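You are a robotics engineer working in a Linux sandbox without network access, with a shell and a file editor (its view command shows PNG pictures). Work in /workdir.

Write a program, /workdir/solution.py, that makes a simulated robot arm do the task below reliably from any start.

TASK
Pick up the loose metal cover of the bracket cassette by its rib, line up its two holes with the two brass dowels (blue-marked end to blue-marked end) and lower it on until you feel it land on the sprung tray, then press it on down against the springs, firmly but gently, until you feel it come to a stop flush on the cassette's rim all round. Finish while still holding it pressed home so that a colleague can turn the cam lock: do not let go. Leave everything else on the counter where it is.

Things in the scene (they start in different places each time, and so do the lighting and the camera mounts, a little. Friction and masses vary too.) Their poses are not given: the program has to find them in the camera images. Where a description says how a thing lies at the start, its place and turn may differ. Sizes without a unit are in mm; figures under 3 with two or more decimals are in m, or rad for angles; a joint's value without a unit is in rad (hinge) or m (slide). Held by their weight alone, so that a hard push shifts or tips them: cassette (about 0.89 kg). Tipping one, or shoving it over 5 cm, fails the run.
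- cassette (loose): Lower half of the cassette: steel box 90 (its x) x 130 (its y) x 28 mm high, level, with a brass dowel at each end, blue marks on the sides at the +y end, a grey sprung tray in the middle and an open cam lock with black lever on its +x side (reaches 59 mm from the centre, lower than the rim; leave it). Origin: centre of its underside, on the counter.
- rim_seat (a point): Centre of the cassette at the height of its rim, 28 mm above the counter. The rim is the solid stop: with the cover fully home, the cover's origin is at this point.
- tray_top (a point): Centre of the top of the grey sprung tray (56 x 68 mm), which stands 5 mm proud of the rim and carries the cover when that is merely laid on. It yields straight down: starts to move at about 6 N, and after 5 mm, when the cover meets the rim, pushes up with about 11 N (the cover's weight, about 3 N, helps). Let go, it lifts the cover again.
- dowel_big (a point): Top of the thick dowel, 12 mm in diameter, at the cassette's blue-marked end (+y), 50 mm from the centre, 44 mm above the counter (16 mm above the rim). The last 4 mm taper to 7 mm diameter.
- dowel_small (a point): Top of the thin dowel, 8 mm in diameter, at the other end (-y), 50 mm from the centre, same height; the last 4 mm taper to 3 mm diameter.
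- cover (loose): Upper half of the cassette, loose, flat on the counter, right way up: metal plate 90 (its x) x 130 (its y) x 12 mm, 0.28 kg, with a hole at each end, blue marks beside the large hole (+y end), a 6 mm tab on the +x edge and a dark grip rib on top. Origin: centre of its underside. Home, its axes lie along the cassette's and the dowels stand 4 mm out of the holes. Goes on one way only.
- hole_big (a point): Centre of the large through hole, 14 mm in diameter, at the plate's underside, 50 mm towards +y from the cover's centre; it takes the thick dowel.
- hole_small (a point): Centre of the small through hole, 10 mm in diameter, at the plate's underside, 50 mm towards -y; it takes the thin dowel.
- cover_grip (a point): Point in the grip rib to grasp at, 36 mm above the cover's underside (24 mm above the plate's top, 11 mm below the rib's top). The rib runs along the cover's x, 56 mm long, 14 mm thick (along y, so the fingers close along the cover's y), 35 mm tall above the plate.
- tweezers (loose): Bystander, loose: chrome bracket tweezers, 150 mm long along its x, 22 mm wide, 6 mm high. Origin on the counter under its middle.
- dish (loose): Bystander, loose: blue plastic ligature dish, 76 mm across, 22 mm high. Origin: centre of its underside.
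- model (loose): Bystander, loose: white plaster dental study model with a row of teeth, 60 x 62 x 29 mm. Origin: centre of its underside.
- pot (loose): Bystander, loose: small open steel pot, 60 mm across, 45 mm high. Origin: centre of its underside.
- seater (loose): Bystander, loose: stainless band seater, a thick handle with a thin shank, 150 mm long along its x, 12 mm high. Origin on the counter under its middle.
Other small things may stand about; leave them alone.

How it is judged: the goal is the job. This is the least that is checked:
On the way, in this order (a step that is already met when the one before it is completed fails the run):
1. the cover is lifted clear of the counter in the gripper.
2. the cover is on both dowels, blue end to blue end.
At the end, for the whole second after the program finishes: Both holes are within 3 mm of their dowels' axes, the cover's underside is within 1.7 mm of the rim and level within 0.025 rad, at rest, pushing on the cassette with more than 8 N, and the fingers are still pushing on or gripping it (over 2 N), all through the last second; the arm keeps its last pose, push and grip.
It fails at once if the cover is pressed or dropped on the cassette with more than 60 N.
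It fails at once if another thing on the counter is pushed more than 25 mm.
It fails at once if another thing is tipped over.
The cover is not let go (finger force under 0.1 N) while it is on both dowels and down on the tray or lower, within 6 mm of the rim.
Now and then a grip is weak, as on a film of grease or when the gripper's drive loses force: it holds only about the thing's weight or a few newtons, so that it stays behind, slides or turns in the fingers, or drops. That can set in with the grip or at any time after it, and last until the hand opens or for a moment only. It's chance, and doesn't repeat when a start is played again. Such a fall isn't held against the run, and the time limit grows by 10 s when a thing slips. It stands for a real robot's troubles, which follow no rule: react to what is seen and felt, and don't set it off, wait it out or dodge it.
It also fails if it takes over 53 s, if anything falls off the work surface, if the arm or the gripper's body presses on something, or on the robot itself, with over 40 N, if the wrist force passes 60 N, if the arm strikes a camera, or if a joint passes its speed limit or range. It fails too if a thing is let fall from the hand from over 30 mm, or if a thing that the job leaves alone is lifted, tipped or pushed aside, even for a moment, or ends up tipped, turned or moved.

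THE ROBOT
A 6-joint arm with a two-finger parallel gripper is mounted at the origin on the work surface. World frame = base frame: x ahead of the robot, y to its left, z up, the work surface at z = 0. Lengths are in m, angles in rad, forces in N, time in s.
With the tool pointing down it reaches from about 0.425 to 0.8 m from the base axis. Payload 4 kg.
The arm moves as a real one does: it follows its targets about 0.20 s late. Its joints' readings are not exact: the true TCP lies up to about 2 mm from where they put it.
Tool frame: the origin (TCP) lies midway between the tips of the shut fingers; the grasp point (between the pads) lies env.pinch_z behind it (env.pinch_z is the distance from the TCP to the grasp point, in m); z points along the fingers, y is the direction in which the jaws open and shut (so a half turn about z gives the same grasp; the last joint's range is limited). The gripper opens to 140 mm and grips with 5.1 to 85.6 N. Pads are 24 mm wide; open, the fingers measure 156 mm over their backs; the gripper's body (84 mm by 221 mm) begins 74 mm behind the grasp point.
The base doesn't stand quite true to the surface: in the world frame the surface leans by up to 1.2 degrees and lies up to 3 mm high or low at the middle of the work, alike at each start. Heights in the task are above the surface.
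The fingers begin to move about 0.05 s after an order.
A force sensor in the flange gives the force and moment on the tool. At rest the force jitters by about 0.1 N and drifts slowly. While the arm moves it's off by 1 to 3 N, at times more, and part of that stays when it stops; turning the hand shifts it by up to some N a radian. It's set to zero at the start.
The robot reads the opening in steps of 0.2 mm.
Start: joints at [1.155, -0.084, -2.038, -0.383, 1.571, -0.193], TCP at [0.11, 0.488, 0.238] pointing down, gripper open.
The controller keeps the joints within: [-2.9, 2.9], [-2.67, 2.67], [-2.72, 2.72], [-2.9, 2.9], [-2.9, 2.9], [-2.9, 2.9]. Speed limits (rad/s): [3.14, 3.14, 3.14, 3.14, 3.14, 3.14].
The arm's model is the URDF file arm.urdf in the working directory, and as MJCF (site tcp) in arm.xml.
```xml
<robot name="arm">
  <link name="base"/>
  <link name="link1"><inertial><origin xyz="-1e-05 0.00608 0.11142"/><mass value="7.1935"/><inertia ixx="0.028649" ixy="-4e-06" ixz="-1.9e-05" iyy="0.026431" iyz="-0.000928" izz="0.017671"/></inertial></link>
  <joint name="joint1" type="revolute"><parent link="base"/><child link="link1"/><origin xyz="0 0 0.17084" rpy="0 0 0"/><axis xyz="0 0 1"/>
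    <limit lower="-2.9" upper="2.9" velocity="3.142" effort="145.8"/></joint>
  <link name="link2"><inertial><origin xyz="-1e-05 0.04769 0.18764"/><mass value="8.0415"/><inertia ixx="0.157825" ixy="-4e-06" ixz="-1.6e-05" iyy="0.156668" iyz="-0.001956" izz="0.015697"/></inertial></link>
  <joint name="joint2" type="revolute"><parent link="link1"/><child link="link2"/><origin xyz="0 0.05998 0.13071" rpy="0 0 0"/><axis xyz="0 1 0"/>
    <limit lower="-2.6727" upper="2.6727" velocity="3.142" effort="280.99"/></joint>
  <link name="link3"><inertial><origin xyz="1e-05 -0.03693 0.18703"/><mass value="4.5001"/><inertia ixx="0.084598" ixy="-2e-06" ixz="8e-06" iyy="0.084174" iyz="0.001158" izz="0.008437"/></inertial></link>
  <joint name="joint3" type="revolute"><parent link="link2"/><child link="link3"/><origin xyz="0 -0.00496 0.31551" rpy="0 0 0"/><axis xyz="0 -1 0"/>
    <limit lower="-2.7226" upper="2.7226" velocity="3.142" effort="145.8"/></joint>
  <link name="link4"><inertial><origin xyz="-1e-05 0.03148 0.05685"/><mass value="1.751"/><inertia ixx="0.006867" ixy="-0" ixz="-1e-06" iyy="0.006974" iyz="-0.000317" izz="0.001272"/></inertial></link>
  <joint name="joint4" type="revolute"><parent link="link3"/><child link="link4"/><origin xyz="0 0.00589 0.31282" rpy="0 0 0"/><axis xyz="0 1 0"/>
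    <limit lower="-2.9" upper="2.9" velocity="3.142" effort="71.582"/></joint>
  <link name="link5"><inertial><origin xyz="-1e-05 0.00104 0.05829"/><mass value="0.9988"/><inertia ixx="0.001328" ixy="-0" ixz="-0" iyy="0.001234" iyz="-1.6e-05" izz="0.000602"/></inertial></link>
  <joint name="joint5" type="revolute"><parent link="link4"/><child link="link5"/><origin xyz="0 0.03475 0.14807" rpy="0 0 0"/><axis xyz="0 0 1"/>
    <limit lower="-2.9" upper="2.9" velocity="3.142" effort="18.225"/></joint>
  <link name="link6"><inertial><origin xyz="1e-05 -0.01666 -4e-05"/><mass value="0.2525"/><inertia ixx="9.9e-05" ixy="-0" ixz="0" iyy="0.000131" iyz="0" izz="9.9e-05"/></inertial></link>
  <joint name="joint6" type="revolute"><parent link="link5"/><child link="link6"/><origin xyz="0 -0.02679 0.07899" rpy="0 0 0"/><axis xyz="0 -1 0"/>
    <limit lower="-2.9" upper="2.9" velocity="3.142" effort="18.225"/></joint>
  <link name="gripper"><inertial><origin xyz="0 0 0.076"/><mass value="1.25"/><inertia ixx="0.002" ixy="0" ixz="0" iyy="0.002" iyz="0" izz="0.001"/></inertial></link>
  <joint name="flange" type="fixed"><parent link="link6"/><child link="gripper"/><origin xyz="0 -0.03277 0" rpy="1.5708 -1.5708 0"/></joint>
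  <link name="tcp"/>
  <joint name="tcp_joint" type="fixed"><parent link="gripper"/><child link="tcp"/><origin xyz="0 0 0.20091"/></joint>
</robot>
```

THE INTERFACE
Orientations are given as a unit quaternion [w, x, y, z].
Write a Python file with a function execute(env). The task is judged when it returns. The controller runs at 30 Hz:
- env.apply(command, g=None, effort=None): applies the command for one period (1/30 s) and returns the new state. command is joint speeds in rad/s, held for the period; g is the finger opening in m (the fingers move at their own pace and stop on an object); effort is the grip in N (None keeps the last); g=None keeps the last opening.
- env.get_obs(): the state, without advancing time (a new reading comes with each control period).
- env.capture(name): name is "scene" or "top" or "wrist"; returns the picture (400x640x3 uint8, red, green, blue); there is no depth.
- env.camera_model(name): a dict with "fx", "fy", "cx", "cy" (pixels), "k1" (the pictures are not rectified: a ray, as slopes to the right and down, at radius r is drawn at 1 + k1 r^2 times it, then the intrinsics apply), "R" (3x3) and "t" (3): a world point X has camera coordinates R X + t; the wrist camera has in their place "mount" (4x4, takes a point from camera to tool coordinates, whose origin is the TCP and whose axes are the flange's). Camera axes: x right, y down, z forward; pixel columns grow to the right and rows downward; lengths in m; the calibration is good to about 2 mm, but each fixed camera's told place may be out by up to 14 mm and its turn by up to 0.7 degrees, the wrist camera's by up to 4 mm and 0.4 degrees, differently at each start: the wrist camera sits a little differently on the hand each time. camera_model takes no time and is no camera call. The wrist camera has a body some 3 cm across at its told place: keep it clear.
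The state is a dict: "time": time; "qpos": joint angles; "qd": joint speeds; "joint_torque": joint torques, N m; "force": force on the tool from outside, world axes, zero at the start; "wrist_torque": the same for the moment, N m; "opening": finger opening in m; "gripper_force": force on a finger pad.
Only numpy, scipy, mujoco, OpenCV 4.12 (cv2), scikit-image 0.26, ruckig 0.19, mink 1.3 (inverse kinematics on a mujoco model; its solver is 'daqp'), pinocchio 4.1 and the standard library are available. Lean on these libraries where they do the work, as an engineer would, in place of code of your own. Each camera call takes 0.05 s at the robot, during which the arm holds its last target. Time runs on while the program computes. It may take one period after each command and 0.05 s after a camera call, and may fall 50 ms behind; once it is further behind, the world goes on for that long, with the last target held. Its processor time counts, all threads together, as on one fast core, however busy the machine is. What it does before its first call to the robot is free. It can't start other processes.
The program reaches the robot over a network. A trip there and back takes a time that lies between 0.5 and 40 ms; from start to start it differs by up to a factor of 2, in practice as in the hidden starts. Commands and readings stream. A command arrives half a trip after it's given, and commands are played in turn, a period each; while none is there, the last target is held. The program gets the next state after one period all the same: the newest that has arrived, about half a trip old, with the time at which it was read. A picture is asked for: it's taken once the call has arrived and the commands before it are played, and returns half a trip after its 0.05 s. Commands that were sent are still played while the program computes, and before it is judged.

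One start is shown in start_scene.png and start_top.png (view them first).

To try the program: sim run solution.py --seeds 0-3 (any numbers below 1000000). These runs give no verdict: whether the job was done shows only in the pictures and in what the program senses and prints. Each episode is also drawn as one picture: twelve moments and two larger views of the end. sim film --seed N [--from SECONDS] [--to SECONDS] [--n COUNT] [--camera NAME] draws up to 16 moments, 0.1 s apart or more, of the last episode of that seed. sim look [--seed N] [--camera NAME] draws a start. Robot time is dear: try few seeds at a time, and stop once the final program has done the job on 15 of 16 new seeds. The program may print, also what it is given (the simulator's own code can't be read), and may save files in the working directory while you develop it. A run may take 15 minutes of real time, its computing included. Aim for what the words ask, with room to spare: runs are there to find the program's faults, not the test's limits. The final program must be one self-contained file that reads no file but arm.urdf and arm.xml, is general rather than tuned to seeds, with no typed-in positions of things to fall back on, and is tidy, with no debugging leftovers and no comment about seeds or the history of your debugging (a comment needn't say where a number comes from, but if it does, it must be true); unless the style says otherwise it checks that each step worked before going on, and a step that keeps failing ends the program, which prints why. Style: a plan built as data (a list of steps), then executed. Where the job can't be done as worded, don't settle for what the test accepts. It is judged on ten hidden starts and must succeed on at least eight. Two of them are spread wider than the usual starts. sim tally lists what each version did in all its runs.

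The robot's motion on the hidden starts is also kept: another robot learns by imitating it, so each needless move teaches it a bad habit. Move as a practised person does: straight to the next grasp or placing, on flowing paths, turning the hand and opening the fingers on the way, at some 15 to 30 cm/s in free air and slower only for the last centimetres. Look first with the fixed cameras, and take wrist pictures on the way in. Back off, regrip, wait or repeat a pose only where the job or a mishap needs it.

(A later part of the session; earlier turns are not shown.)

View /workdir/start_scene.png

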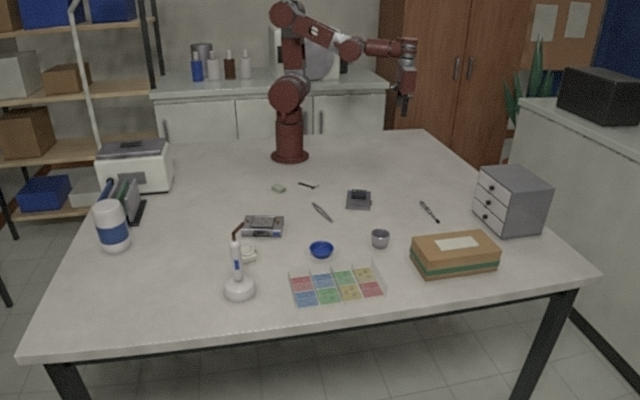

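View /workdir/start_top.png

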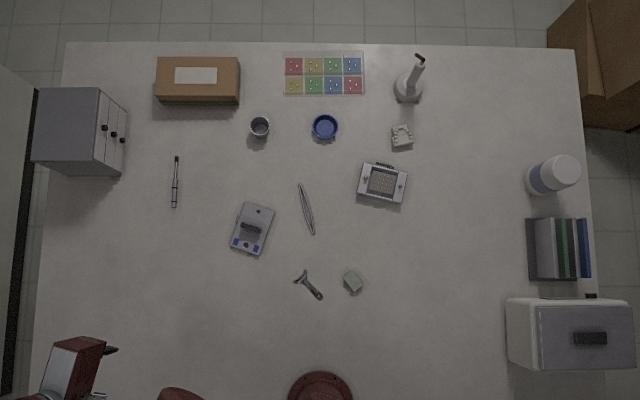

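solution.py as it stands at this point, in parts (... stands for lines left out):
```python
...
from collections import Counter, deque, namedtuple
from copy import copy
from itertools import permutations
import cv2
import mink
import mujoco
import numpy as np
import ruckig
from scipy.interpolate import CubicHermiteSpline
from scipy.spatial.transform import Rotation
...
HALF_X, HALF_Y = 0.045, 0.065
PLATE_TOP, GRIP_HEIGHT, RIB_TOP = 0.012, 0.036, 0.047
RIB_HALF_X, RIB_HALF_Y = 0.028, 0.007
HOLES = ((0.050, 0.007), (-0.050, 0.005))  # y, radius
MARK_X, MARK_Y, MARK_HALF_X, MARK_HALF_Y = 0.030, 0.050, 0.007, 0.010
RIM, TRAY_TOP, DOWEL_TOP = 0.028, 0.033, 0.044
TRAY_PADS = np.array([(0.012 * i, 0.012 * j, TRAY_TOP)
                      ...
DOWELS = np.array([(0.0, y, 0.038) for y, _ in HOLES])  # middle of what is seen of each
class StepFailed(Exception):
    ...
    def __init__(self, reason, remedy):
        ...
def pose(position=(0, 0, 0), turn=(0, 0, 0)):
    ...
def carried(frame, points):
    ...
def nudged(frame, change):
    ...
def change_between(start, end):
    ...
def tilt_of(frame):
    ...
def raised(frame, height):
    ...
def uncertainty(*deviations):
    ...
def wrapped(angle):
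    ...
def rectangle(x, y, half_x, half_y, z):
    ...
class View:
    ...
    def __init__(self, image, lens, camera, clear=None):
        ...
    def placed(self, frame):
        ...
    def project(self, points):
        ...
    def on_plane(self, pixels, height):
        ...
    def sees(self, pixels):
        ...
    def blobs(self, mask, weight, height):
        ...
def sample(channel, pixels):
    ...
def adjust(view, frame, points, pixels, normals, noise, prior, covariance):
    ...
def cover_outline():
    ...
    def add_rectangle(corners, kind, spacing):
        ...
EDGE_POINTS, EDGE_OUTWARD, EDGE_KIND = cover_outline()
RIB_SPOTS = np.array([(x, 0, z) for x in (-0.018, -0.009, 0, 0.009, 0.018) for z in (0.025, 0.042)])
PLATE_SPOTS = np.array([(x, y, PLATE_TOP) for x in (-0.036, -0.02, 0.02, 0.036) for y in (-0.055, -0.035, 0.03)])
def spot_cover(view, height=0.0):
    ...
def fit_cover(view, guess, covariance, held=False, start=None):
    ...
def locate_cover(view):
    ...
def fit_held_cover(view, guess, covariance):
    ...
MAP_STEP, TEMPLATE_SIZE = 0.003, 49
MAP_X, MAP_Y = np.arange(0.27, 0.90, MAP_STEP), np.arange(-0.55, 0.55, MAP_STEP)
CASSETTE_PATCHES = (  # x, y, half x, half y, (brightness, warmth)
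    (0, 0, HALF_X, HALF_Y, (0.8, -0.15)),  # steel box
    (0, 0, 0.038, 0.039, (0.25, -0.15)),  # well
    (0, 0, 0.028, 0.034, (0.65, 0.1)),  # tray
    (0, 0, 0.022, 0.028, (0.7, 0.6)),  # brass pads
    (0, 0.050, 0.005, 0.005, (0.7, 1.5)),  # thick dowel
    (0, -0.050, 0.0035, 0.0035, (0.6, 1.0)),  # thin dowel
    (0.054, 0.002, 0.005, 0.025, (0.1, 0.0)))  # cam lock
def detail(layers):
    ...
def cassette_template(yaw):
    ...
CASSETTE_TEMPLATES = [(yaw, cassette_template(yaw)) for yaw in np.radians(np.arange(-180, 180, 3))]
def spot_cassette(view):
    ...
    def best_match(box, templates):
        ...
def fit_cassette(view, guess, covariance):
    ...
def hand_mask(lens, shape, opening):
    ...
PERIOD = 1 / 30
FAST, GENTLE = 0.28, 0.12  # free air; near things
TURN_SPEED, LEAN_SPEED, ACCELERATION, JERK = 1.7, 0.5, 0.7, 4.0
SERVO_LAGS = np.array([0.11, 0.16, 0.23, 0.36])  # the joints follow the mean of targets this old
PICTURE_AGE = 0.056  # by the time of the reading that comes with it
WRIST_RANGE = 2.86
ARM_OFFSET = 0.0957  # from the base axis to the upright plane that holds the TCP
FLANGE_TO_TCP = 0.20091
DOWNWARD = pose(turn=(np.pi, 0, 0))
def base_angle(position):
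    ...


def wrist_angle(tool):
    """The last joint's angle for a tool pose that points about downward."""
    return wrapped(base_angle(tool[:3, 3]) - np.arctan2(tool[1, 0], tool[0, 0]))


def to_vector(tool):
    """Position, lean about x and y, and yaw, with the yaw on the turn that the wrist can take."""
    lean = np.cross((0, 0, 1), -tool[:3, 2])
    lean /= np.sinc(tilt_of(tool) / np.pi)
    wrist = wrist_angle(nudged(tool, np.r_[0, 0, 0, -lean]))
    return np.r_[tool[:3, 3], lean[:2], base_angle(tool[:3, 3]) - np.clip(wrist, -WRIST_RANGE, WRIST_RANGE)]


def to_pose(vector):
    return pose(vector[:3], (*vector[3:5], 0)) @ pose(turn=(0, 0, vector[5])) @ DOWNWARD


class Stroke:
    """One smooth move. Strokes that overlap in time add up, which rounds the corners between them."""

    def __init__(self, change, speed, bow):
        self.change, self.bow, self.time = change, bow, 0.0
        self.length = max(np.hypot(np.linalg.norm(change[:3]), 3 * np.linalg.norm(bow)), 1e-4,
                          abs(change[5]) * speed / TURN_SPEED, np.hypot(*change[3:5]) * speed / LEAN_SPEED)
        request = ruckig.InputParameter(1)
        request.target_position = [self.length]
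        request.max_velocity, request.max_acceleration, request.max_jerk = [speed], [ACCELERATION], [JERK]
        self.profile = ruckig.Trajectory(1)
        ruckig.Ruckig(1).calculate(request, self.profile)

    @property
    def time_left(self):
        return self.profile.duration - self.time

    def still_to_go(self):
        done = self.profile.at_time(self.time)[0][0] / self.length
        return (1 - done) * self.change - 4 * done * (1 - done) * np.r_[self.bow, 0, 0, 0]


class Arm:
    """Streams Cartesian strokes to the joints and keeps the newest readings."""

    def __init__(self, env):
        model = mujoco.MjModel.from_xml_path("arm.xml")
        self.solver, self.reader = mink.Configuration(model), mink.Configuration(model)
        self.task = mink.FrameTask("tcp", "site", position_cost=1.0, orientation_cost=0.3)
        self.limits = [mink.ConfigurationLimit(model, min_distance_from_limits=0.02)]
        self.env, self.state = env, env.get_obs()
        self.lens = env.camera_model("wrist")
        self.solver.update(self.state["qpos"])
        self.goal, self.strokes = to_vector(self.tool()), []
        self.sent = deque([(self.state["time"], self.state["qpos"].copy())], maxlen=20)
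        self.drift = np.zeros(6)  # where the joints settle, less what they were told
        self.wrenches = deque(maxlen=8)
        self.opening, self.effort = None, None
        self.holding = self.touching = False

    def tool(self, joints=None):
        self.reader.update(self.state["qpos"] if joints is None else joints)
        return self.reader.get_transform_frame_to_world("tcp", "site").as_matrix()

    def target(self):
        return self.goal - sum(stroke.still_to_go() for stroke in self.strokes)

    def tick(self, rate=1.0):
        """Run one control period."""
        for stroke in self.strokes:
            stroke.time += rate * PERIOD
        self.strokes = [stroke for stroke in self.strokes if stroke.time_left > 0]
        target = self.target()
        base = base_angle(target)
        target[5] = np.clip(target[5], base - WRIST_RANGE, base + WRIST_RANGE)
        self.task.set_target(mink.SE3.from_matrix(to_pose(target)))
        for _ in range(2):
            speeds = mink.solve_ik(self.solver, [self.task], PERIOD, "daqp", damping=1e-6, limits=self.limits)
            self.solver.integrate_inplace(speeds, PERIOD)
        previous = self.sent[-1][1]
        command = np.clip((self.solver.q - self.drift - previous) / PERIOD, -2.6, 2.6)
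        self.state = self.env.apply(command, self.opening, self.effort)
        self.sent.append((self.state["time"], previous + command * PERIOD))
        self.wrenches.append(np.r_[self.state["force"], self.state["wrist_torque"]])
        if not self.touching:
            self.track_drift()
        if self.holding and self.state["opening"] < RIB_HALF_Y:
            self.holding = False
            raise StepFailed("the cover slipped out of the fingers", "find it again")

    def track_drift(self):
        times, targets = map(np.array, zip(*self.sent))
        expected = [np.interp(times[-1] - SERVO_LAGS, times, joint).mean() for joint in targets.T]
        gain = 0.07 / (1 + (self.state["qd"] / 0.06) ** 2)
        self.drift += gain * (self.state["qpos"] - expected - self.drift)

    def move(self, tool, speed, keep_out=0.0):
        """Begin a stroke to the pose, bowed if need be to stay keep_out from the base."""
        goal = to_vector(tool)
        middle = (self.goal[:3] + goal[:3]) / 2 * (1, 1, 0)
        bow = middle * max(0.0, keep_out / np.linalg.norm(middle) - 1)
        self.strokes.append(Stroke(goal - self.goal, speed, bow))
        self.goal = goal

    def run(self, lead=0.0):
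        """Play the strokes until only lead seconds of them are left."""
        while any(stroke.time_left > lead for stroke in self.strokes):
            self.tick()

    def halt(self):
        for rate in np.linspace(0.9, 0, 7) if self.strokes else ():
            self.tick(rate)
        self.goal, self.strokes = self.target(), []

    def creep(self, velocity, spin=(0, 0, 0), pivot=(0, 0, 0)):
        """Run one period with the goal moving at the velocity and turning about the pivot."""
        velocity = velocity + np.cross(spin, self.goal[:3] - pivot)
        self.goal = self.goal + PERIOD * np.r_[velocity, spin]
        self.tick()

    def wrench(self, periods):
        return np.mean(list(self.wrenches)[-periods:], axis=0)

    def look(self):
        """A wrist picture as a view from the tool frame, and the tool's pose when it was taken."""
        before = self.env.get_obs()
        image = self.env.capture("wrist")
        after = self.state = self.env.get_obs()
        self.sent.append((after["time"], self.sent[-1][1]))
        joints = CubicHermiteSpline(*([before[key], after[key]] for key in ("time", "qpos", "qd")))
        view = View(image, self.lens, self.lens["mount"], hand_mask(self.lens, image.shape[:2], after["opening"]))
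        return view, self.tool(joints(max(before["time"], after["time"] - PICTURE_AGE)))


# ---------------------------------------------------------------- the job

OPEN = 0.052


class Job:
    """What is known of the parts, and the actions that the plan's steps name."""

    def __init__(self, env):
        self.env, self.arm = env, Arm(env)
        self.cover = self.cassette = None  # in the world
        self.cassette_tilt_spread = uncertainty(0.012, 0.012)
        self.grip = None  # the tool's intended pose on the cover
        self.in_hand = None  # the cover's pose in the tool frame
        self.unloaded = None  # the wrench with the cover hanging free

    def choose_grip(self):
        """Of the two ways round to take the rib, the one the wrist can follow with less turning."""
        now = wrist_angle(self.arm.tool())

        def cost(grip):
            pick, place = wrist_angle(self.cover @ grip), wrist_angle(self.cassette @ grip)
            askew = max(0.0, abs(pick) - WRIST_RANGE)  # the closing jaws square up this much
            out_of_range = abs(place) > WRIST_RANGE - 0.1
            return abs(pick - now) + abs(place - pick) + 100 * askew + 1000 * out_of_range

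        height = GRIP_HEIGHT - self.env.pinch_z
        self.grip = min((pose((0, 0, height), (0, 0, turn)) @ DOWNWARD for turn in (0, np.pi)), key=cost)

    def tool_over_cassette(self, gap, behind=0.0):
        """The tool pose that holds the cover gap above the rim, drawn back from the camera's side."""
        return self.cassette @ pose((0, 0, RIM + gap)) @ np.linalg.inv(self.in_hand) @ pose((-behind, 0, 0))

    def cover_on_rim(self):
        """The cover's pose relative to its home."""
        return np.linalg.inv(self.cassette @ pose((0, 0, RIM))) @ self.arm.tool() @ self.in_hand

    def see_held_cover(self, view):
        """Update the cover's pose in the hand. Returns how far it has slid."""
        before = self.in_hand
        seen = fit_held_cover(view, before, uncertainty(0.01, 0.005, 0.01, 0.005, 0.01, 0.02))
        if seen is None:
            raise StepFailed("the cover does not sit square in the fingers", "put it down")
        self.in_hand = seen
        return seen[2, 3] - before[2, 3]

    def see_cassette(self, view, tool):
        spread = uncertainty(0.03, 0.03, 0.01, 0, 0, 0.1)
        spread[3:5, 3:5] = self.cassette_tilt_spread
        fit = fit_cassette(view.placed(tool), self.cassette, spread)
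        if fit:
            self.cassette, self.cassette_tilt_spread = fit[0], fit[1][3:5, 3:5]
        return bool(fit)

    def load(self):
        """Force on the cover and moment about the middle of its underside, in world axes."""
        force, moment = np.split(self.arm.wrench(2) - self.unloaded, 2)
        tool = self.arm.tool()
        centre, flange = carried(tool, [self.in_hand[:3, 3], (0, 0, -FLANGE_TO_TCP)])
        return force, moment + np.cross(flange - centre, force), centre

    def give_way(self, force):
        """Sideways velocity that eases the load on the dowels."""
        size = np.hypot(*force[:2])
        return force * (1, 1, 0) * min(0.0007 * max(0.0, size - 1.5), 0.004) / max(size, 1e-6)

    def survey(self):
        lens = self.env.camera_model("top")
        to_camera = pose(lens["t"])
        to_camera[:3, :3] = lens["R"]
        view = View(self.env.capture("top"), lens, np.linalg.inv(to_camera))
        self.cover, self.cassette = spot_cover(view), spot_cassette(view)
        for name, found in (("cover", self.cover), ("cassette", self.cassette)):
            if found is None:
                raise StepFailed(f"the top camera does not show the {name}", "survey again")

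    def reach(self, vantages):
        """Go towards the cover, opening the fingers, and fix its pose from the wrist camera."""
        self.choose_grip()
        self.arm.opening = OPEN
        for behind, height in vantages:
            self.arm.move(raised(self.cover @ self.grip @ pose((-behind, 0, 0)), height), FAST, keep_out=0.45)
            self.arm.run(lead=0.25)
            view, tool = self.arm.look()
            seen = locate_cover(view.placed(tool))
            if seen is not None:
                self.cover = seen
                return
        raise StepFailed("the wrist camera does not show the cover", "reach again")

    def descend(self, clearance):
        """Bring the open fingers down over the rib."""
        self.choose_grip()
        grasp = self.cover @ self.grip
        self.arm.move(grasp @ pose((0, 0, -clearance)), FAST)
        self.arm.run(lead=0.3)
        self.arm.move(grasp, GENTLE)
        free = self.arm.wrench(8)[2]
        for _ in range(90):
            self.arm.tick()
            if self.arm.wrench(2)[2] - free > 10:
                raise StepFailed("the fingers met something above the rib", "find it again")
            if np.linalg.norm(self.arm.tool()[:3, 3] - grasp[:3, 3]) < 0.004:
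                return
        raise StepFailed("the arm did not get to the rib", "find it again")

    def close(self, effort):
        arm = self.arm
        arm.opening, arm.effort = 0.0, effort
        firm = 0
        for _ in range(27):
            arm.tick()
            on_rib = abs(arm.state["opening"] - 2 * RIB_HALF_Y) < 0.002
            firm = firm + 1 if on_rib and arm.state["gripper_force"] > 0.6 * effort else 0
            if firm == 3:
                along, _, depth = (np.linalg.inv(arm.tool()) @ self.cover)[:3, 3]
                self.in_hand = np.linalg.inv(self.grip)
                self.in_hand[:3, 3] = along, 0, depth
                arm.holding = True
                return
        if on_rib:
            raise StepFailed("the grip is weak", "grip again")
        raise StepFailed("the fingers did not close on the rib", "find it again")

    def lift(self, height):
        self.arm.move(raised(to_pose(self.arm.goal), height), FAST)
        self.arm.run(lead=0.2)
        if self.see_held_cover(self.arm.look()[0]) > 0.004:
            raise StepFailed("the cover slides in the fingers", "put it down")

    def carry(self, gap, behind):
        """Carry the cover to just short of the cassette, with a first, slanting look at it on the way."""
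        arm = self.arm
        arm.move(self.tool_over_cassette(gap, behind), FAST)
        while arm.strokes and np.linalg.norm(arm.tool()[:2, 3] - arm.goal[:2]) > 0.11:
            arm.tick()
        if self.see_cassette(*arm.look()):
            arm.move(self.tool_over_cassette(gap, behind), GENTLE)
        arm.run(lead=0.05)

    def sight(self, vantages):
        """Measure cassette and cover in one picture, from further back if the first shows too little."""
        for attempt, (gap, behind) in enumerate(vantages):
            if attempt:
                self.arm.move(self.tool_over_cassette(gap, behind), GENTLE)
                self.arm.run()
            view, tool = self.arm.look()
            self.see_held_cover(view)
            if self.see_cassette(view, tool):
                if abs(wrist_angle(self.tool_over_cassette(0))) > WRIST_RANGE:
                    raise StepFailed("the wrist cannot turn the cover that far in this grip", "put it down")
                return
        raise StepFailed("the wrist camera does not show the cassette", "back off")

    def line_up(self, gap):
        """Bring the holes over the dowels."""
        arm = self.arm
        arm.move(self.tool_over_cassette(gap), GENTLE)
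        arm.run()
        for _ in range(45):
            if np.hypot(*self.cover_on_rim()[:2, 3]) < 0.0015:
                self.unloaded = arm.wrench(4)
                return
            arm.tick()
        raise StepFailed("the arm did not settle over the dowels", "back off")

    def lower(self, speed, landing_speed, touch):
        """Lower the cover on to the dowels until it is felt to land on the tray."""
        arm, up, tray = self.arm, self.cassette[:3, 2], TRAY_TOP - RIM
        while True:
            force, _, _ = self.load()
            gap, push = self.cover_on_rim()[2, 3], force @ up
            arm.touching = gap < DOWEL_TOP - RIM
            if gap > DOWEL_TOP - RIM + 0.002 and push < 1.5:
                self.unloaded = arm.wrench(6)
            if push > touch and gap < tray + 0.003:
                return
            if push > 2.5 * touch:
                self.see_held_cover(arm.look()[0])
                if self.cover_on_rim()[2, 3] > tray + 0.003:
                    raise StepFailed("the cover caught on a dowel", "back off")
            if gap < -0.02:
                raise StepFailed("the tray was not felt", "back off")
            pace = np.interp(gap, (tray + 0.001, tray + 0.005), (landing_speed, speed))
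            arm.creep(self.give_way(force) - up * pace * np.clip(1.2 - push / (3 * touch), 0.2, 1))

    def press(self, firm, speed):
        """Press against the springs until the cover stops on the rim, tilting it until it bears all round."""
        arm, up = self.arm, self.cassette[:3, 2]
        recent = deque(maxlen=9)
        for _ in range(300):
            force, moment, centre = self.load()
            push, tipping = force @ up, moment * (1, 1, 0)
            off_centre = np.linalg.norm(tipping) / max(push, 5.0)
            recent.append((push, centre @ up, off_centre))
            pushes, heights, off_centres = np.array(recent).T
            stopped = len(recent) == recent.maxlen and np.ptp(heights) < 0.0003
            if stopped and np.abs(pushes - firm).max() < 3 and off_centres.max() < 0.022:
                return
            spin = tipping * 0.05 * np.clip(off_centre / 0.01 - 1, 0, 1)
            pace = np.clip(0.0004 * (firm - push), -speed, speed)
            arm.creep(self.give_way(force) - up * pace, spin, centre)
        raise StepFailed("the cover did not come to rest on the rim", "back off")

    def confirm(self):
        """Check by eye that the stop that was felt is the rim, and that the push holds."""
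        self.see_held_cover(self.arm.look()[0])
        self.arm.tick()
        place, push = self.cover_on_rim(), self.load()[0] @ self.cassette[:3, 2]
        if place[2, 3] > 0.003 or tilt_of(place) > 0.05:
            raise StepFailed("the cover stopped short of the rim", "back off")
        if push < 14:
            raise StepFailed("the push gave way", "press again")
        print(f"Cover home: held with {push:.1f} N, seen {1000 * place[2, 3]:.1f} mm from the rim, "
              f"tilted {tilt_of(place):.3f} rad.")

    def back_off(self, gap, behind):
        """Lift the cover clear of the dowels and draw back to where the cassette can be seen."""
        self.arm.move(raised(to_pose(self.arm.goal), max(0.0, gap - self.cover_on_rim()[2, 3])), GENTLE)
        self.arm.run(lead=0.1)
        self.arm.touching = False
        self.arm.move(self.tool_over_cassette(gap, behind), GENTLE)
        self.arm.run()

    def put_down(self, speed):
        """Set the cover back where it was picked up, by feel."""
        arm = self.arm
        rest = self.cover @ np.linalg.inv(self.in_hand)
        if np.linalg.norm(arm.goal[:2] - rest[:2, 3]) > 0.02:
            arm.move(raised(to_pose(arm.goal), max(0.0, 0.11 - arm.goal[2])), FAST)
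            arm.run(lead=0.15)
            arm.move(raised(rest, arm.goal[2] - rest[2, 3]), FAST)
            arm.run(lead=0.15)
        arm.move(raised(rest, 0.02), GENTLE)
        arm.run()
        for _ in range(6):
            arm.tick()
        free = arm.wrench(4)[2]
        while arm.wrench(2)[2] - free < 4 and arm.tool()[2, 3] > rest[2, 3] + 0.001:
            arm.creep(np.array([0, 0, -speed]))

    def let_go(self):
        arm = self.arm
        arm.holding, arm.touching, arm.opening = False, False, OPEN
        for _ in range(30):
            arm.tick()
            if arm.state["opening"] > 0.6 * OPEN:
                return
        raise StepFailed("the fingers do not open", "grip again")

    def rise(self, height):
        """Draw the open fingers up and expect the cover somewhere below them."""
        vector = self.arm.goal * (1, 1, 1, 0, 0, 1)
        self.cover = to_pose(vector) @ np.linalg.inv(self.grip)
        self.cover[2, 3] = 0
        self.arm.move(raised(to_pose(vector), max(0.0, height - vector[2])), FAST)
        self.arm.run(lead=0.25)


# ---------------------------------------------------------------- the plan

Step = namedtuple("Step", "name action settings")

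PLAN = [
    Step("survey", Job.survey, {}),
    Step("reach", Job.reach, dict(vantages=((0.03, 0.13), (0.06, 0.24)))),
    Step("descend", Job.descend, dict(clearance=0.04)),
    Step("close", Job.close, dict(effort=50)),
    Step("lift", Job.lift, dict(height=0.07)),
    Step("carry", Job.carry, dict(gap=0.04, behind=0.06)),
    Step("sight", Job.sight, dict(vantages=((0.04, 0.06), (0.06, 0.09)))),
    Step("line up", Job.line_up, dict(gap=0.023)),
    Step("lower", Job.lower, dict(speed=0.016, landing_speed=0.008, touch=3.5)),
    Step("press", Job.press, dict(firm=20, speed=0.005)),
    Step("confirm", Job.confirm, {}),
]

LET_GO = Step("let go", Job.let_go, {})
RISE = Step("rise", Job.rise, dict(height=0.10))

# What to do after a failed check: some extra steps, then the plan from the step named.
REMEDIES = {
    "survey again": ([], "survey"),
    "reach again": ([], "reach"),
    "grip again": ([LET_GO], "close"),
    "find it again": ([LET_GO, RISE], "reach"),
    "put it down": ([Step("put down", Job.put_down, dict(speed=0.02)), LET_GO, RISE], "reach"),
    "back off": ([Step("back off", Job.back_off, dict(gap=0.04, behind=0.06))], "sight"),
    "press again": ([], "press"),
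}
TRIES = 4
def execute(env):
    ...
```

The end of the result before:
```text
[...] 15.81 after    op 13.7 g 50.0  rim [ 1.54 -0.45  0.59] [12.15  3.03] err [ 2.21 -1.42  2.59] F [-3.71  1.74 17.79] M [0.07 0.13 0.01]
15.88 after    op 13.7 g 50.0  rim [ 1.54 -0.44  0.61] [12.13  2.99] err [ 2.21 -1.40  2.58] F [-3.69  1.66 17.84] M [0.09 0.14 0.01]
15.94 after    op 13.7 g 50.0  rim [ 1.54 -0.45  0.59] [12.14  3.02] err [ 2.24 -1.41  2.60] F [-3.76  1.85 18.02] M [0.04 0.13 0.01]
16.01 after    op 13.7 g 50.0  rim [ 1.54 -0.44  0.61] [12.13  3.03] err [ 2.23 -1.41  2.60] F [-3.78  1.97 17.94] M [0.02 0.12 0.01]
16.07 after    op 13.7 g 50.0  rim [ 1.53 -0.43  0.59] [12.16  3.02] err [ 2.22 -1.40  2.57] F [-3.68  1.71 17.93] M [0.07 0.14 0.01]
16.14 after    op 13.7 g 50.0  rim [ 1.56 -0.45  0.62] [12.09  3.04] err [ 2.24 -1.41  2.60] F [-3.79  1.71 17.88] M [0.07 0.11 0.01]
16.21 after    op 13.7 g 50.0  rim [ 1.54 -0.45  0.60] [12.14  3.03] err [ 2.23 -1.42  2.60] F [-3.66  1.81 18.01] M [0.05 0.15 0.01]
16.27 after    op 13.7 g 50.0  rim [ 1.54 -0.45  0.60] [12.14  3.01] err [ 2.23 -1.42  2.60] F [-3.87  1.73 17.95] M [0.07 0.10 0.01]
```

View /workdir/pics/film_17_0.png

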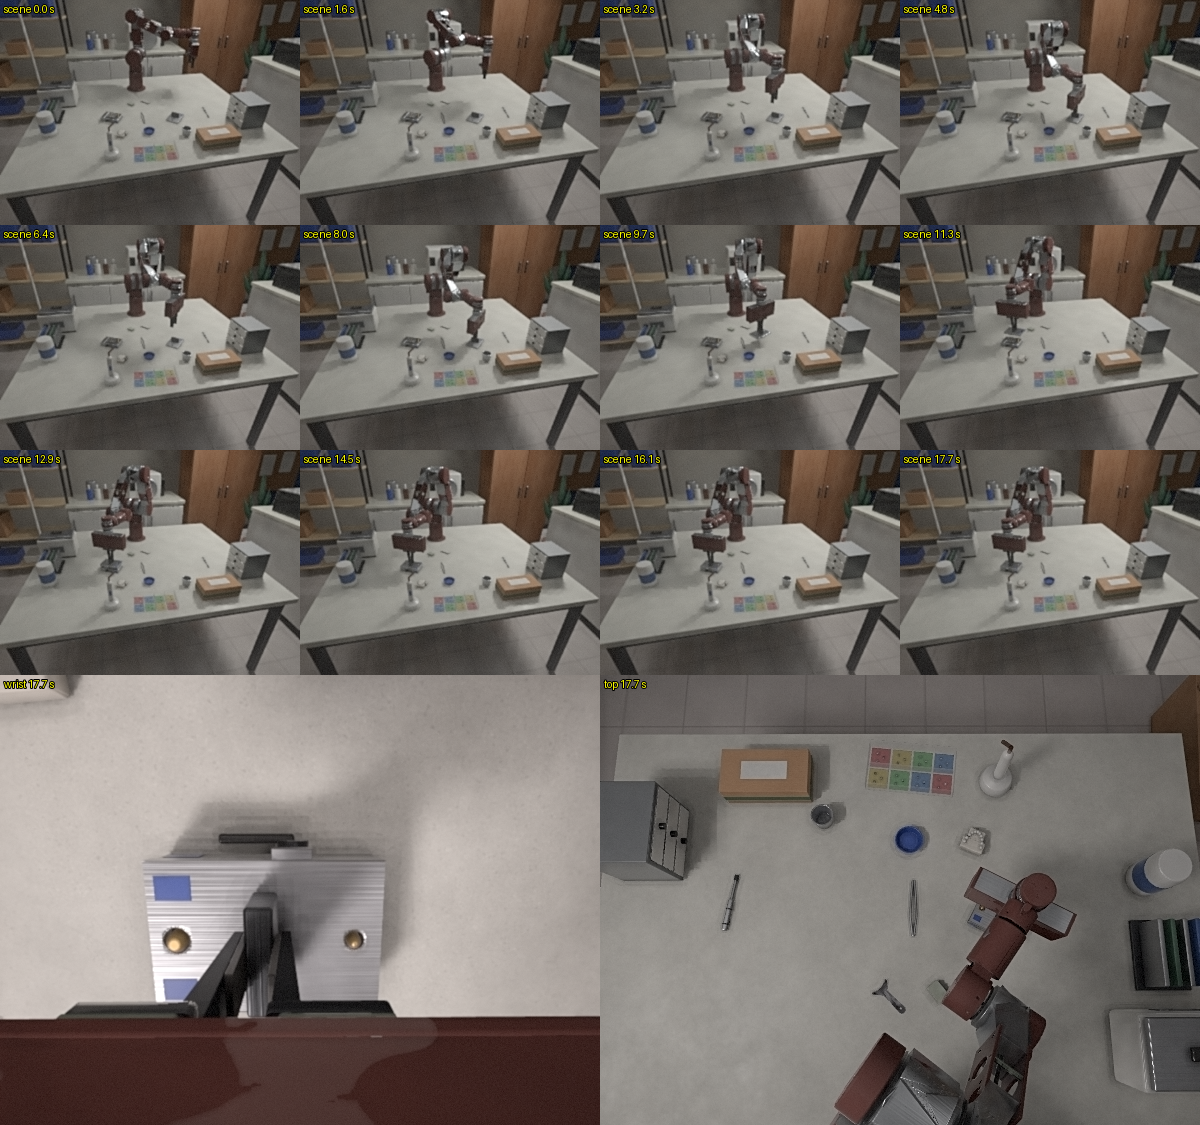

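```bash
cd /workdir; python - <<'E'
s=open('solution.py').read()
def rep(a,b):
    global s
    assert s.count(a)==1,(s.count(a),a)
    s=s.replace(a,b)
def between(a,b,new):
    global s
    i=s.index(a);j=s.index(b,i);s=s[:i]+new+s[j:]
between('def to_vector','def to_pose','''def to_vector(tool, wrist_now=0.0):
    """Position, lean about x and y, and yaw, with the nearest yaw that the wrist can take."""
    lean = np.cross((0, 0, 1), -tool[:3, 2])
    lean /= np.sinc(tilt_of(tool) / np.pi)
    wrist = wrist_angle(nudged(tool, np.r_[0, 0, 0, -lean]))
    if abs(wrist) > np.pi - 0.1 and abs(wrist_now) > 2:  # out of range either way round: stay on this side
        wrist = wrist_now + wrapped(wrist - wrist_now)
    return np.r_[tool[:3, 3], lean[:2], base_angle(tool[:3, 3]) - np.clip(wrist, -WRIST_RANGE, WRIST_RANGE)]


''')
rep("goal = to_vector(tool)\n","goal = to_vector(tool, base_angle(self.goal) - self.goal[5])\n")
rep("100 * askew","25 * askew")
rep('''        self.arm.move(grasp @ pose((0, 0, -clearance)), FAST)
        self.arm.run(lead=0.3)
''','''        if self.arm.goal[2] > grasp[2, 3] + clearance:
            self.arm.move(grasp @ pose((0, 0, -clearance)), FAST)
            self.arm.run(lead=0.3)
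''')
between('    def lift(','    def lower(','''    def lift(self, height):
        """Lift the cover clear, feeling the grip and then looking whether the cover came along."""
        arm = self.arm
        arm.move(raised(to_pose(arm.goal), height), FAST)
        while arm.time_left() > 0.2:
            arm.tick()
            if arm.state["gripper_force"] < 0.3 * arm.effort:
                raise StepFailed("the grip went weak", "set it down and grip again")
        if self.see_held_cover(arm.look()[0]) > 0.004:
            raise StepFailed("the cover slides in the fingers", "set it down and grip again")

    def carry(self, gap, behind):
        """Carry the cover to just short of the cassette, with a first, slanting look at it on the way."""
        arm = self.arm
        arm.move(self.tool_over_cassette(gap, behind), FAST)
        while arm.strokes and np.linalg.norm(arm.tool()[:2, 3] - arm.goal[:2]) > 0.12:
            arm.tick()
        view, tool = arm.look()
        self.see_held_cover(view)
        self.see_cassette(view, tool)
        arm.move(self.tool_over_cassette(gap, behind), GENTLE)
        arm.run(lead=0.25)

    def sight(self, gap):
        """Swing in towards the dowels, measuring cassette and cover in one picture."""
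        arm = self.arm
        arm.move(self.tool_over_cassette(gap), GENTLE)
        for _ in range(10):
            arm.tick()
        view, tool = arm.look()
        self.see_held_cover(view)
        if not self.see_cassette(view, tool):
            raise StepFailed("the wrist camera does not show the cassette", "back off")
        if abs(wrist_angle(self.tool_over_cassette(0))) > WRIST_RANGE:
            raise StepFailed("the wrist cannot turn the cover that far", "grip it the other way round")

    def line_up(self, gap):
        """Bring the holes over the dowels."""
        arm = self.arm
        arm.move(self.tool_over_cassette(gap), GENTLE)
        arm.run()
        for _ in range(45):
            if np.hypot(*self.cover_on_rim()[:2, 3]) < 0.003:
                self.unloaded = arm.wrench(4)
                return
            arm.tick()
        raise StepFailed("the arm did not settle over the dowels", "back off")

''')
rep('''        while any(stroke.time_left > lead for stroke in self.strokes):''','''        while self.time_left() > lead:''')
rep('''    def run(self, lead''','''    def time_left(self):
        return max((stroke.time_left for stroke in self.strokes), default=0.0)

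    def run(self, lead''')
rep('square in the fingers", "put it down")','square in the fingers", "set it down and look again")')
between('        arm.move(raised(rest, 0.02), GENTLE)','    def let_go','''        arm.move(raised(rest, np.clip(arm.goal[2] - rest[2, 3], 0, 0.015)), GENTLE)
        arm.run()
        free = arm.wrench(8)[2]
        while arm.wrench(2)[2] - free < 5 and arm.goal[2] > rest[2, 3]:
            arm.creep(np.array([0, 0, -speed]))
        for _ in range(6):  # the arm is still catching up
            arm.tick()

''')
rep('''dict(vantages=((0.04, 0.06), (0.06, 0.09)))''','dict(gap=0.023)')
rep('''RISE = Step''','''PUT_DOWN = Step("put down", Job.put_down, dict(speed=0.025))
RISE = Step''')
between('    "put it down": (','    "press again"','''    "set it down and grip again": ([PUT_DOWN, LET_GO], "descend"),
    "set it down and look again": ([PUT_DOWN, LET_GO, RISE], "reach"),
    "grip it the other way round": ([PUT_DOWN, LET_GO, RISE], "reach"),
    "back off": ([Step("back off", Job.back_off, dict(gap=0.045, behind=0.09))], "sight"),
''')
open('solution.py','w').write(s)
E
cat solution.py hooks.py > dev.py; sim run dev.py --seeds 1-6
```

```text
seed 1: ran (14.94 s, 0.14 s of it while the program computed)
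  peaks (forces smoothed over 0.04 s; joint_speed as a share of its limit): {'wrist_N': 18.92, 'joint_speed': 0.41}
  printed:
    0.00 survey [609.5, -103.6, 0.0, 0.0, 0.0, -90.6] [579.0, 206.0, 0.0, 0.0, 0.0, 24.0]
    3.38 reach [625.8, -121.7, 1.8, 0.3, -1.9, -90.7]
    6.01 lift [0.0, -2.6, 27.8, 2.5, -1.4, -0.0]
    7.63 carry [579.0, 206.0, 0.0, 0.0, 0.0, 24.0]
    8.06 sight [591.1, 190.4, 1.5, -3.4, 5.5, 26.1] [-0.1, -2.8, 27.7, 7.3, -2.5, 0.0]
    Cover home: held with 20.6 N, seen 0.6 mm from the rim, tilted 0.002 rad.
    12.46 confirm [-0.1, -2.8, 27.6, 10.3, -3.0, -0.0] [1.8, -0.6, 0.6, -0.3, -1.9, 0.1]
    after [[-5.1, -0.71, 20.4], [-0.06, 0.08, -0.01]] 50.0
    d/run_10849.pkl
seed 2: ran (13.96 s, 0.14 s of it while the program computed)
  peaks (forces smoothed over 0.04 s; joint_speed as a share of its limit): {'wrist_N': 15.07, 'joint_speed': 0.42}
  printed:
    0.00 survey [563.0, 271.3, 0.0, 0.0, 0.0, -95.1] [522.0, -283.0, 0.0, 0.0, -0.0, -24.0]
    2.42 reach [547.8, 269.3, 1.6, -2.2, -0.3, -94.4]
    5.10 lift [0.4, 1.0, 26.6, 7.2, -3.1, 0.1]
    7.45 carry [508.8, -287.4, -2.7, -0.4, -0.3, -23.0]
    7.86 sight [507.9, -286.6, -3.9, -0.8, 0.3, -23.2] [0.2, 0.9, 26.8, 10.0, -7.4, 0.1]
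    Cover home: held with 17.6 N, seen 0.6 mm from the rim, tilted 0.009 rad.
    11.50 confirm [0.1, 0.9, 26.8, 13.9, -7.4, 0.1] [1.7, -0.6, 0.6, 7.3, 4.7, 0.0]
    after [[-2.55, 1.1, 17.38], [0.18, 0.15, 0.01]] 50.0
    d/run_90926.pkl
seed 3: ran (15.29 s, 0.15 s of it while the program computed)
  peaks (forces smoothed over 0.04 s; joint_speed as a share of its limit): {'wrist_N': 17.79, 'joint_speed': 0.34}
  printed:
    0.00 survey [562.5, -196.4, 0.0, 0.0, 0.0, 41.2] [561.0, 164.0, 0.0, 0.0, 0.0, 3.0]
    3.77 reach [562.3, -187.5, 1.1, -1.1, -0.4, 41.8]
    6.28 lift [0.3, 0.2, 26.5, 3.8, 1.1, -0.4]
    7.97 carry [560.7, 170.7, 2.5, -4.8, -3.3, 5.0]
    8.38 sight [561.4, 170.8, 2.4, -4.8, -3.8, 5.0] [0.2, 0.1, 26.6, 4.4, 1.4, -0.3]
    Cover home: held with 18.8 N, seen 0.3 mm from the rim, tilted 0.001 rad.
    12.83 confirm [0.2, 0.2, 26.5, 1.8, 0.3, -0.2] [1.6, 0.0, 0.3, 0.5, -0.7, -0.1]
    after [[-3.72, -0.38, 19.44], [-0.05, 0.13, 0.03]] 50.0
    d/run_93665.pkl
seed 4: ran (14.49 s, 0.15 s of it while the program computed)
  peaks (forces smoothed over 0.04 s; joint_speed as a share of its limit): {'wrist_N': 16.75, 'joint_speed': 0.55}
  printed:
    0.00 survey [586.7, 246.2, 0.0, 0.0, 0.0, -137.5] [570.0, -223.0, 0.0, 0.0, -0.0, -24.0]
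    2.83 reach [596.2, 246.2, -0.9, -2.5, 2.2, -135.8]
    5.42 lift [1.3, 0.2, 27.1, 3.8, 0.2, 0.0]
    7.47 carry [570.0, -223.0, 0.0, 0.0, -0.0, -24.0]
    7.88 sight [585.2, -227.8, -5.0, -3.4, -3.0, -23.6] [0.9, 0.1, 26.8, 8.7, -7.3, 0.0]
    Cover home: held with 18.9 N, seen 0.3 mm from the rim, tilted 0.006 rad.
    12.03 confirm [1.0, 0.2, 29.8, 16.2, -4.3, -0.3] [1.6, -0.3, 0.3, 3.4, 4.8, 0.3]
    after [[-3.21, 1.47, 18.71], [0.11, 0.15, -0.03]] 50.0
    d/run_81535.pkl
seed 5: ran (58.46 s, 0.19 s of it while the program computed)
  peaks (forces smoothed over 0.04 s; joint_speed as a share of its limit): {'wrist_N': 24.22, 'joint_speed': 0.46}
  printed:
    0.00 survey [618.4, -173.6, 0.0, 0.0, 0.0, 65.3] [477.0, 182.0, 0.0, 0.0, -0.0, -15.0]
    3.76 reach [626.4, -172.5, -3.3, 0.7, -0.8, 66.3]
    6.30 lift [0.8, 1.1, 25.9, -8.3, -2.1, 0.2]
    8.24 carry [477.0, 182.0, 0.0, 0.0, -0.0, -15.0]
    8.65 sight [483.5, 181.8, -0.9, -2.9, -2.3, -12.1] [0.6, 0.9, 25.3, -10.3, -0.6, 0.4]
    15.83 confirm [0.6, 0.9, 25.3, -10.3, -0.6, 0.4] [2.6, 0.6, -11.2, -9.0, -2.7, -0.0]
    Step 'confirm': the cover does not sit square in the fingers; set it down and look again.
    21.62 reach [626.3, -174.6, -3.0, -0.3, -0.2, 67.5]
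    24.12 lift [0.5, 1.3, 24.9, -1.8, -1.4, -0.1]
    26.03 carry [483.5, 181.8, -0.9, -2.9, -2.3, -12.1]
    26.44 sight [479.4, 180.7, -0.8, -2.8, -2.1, -11.8] [0.1, 1.0, 24.4, -2.0, 0.3, 0.4]
    Step 'press': the cover did not come to rest on the rim; back off.
    40.62 sight [479.4, 180.7, -0.8, -2.8, -2.1, -11.8] [0.1, 1.0, 24.4, -2.0, 0.3, 0.4]
    Step 'sight': the cover does not sit square in the fingers; set it down and look again.
    46.51 reach [626.9, -175.3, -3.1, -0.5, -0.3, 67.9]
    49.02 lift [0.5, 1.4, 24.8, 0.5, -2.4, -0.1]
    50.97 carry [479.4, 180.7, -0.8, -2.8, -2.1, -11.8]
    51.38 sight [472.1, 178.7, -1.0, -4.6, 0.3, -11.5] [0.1, 1.0, 24.4, -1.0, 0.9, 0.4]
    Cover home: held with 15.7 N, seen 0.5 mm from the rim, tilted 0.011 rad.
    55.95 confirm [0.1, 1.1, 24.3, 5.6, 1.7, 0.3] [1.6, 0.5, 0.5, 5.0, -9.4, 0.1]
    after [[2.4, 1.01, 13.89], [-0.0, 0.08, -0.01]] 50.0
    d/run_72476.pkl
seed 6: ran (14.17 s, 0.14 s of it while the program computed)
  peaks (forces smoothed over 0.04 s; joint_speed as a share of its limit): {'wrist_N': 15.23, 'joint_speed': 0.49}
  printed:
    0.00 survey [548.4, 297.8, 0.0, 0.0, 0.0, -162.4] [624.0, -136.0, 0.0, 0.0, -0.0, -9.0]
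    2.42 reach [554.6, 302.6, 4.4, -1.5, 1.3, -162.4]
    5.14 lift [0.8, 1.4, 25.7, 8.8, 3.1, -0.2]
    7.57 carry [624.0, -136.0, 0.0, 0.0, -0.0, -9.0]
    7.98 sight [628.6, -135.2, 1.8, 0.7, -1.3, -6.7] [0.2, 1.3, 25.5, 11.8, -5.3, 0.1]
    Cover home: held with 17.2 N, seen 0.3 mm from the rim, tilted 0.002 rad.
    11.70 confirm [0.2, 1.4, 25.4, 16.9, -4.9, -0.1] [1.8, -0.4, 0.3, 2.5, 0.1, 0.2]
    after [[-2.31, -0.26, 16.94], [0.16, 0.2, -0.03]] 50.0
    d/run_79276.pkl
seed 1 drawn, picture: /workdir/pics/film_23_1.png
seed 2 drawn, picture: /workdir/pics/film_23_2.png
seed 3 drawn, picture: /workdir/pics/film_23_3.png
seed 4 drawn, picture: /workdir/pics/film_23_4.png
seed 5 drawn, picture: /workdir/pics/film_23_5.png
seed 6 drawn, picture: /workdir/pics/film_23_6.png
6 run
```

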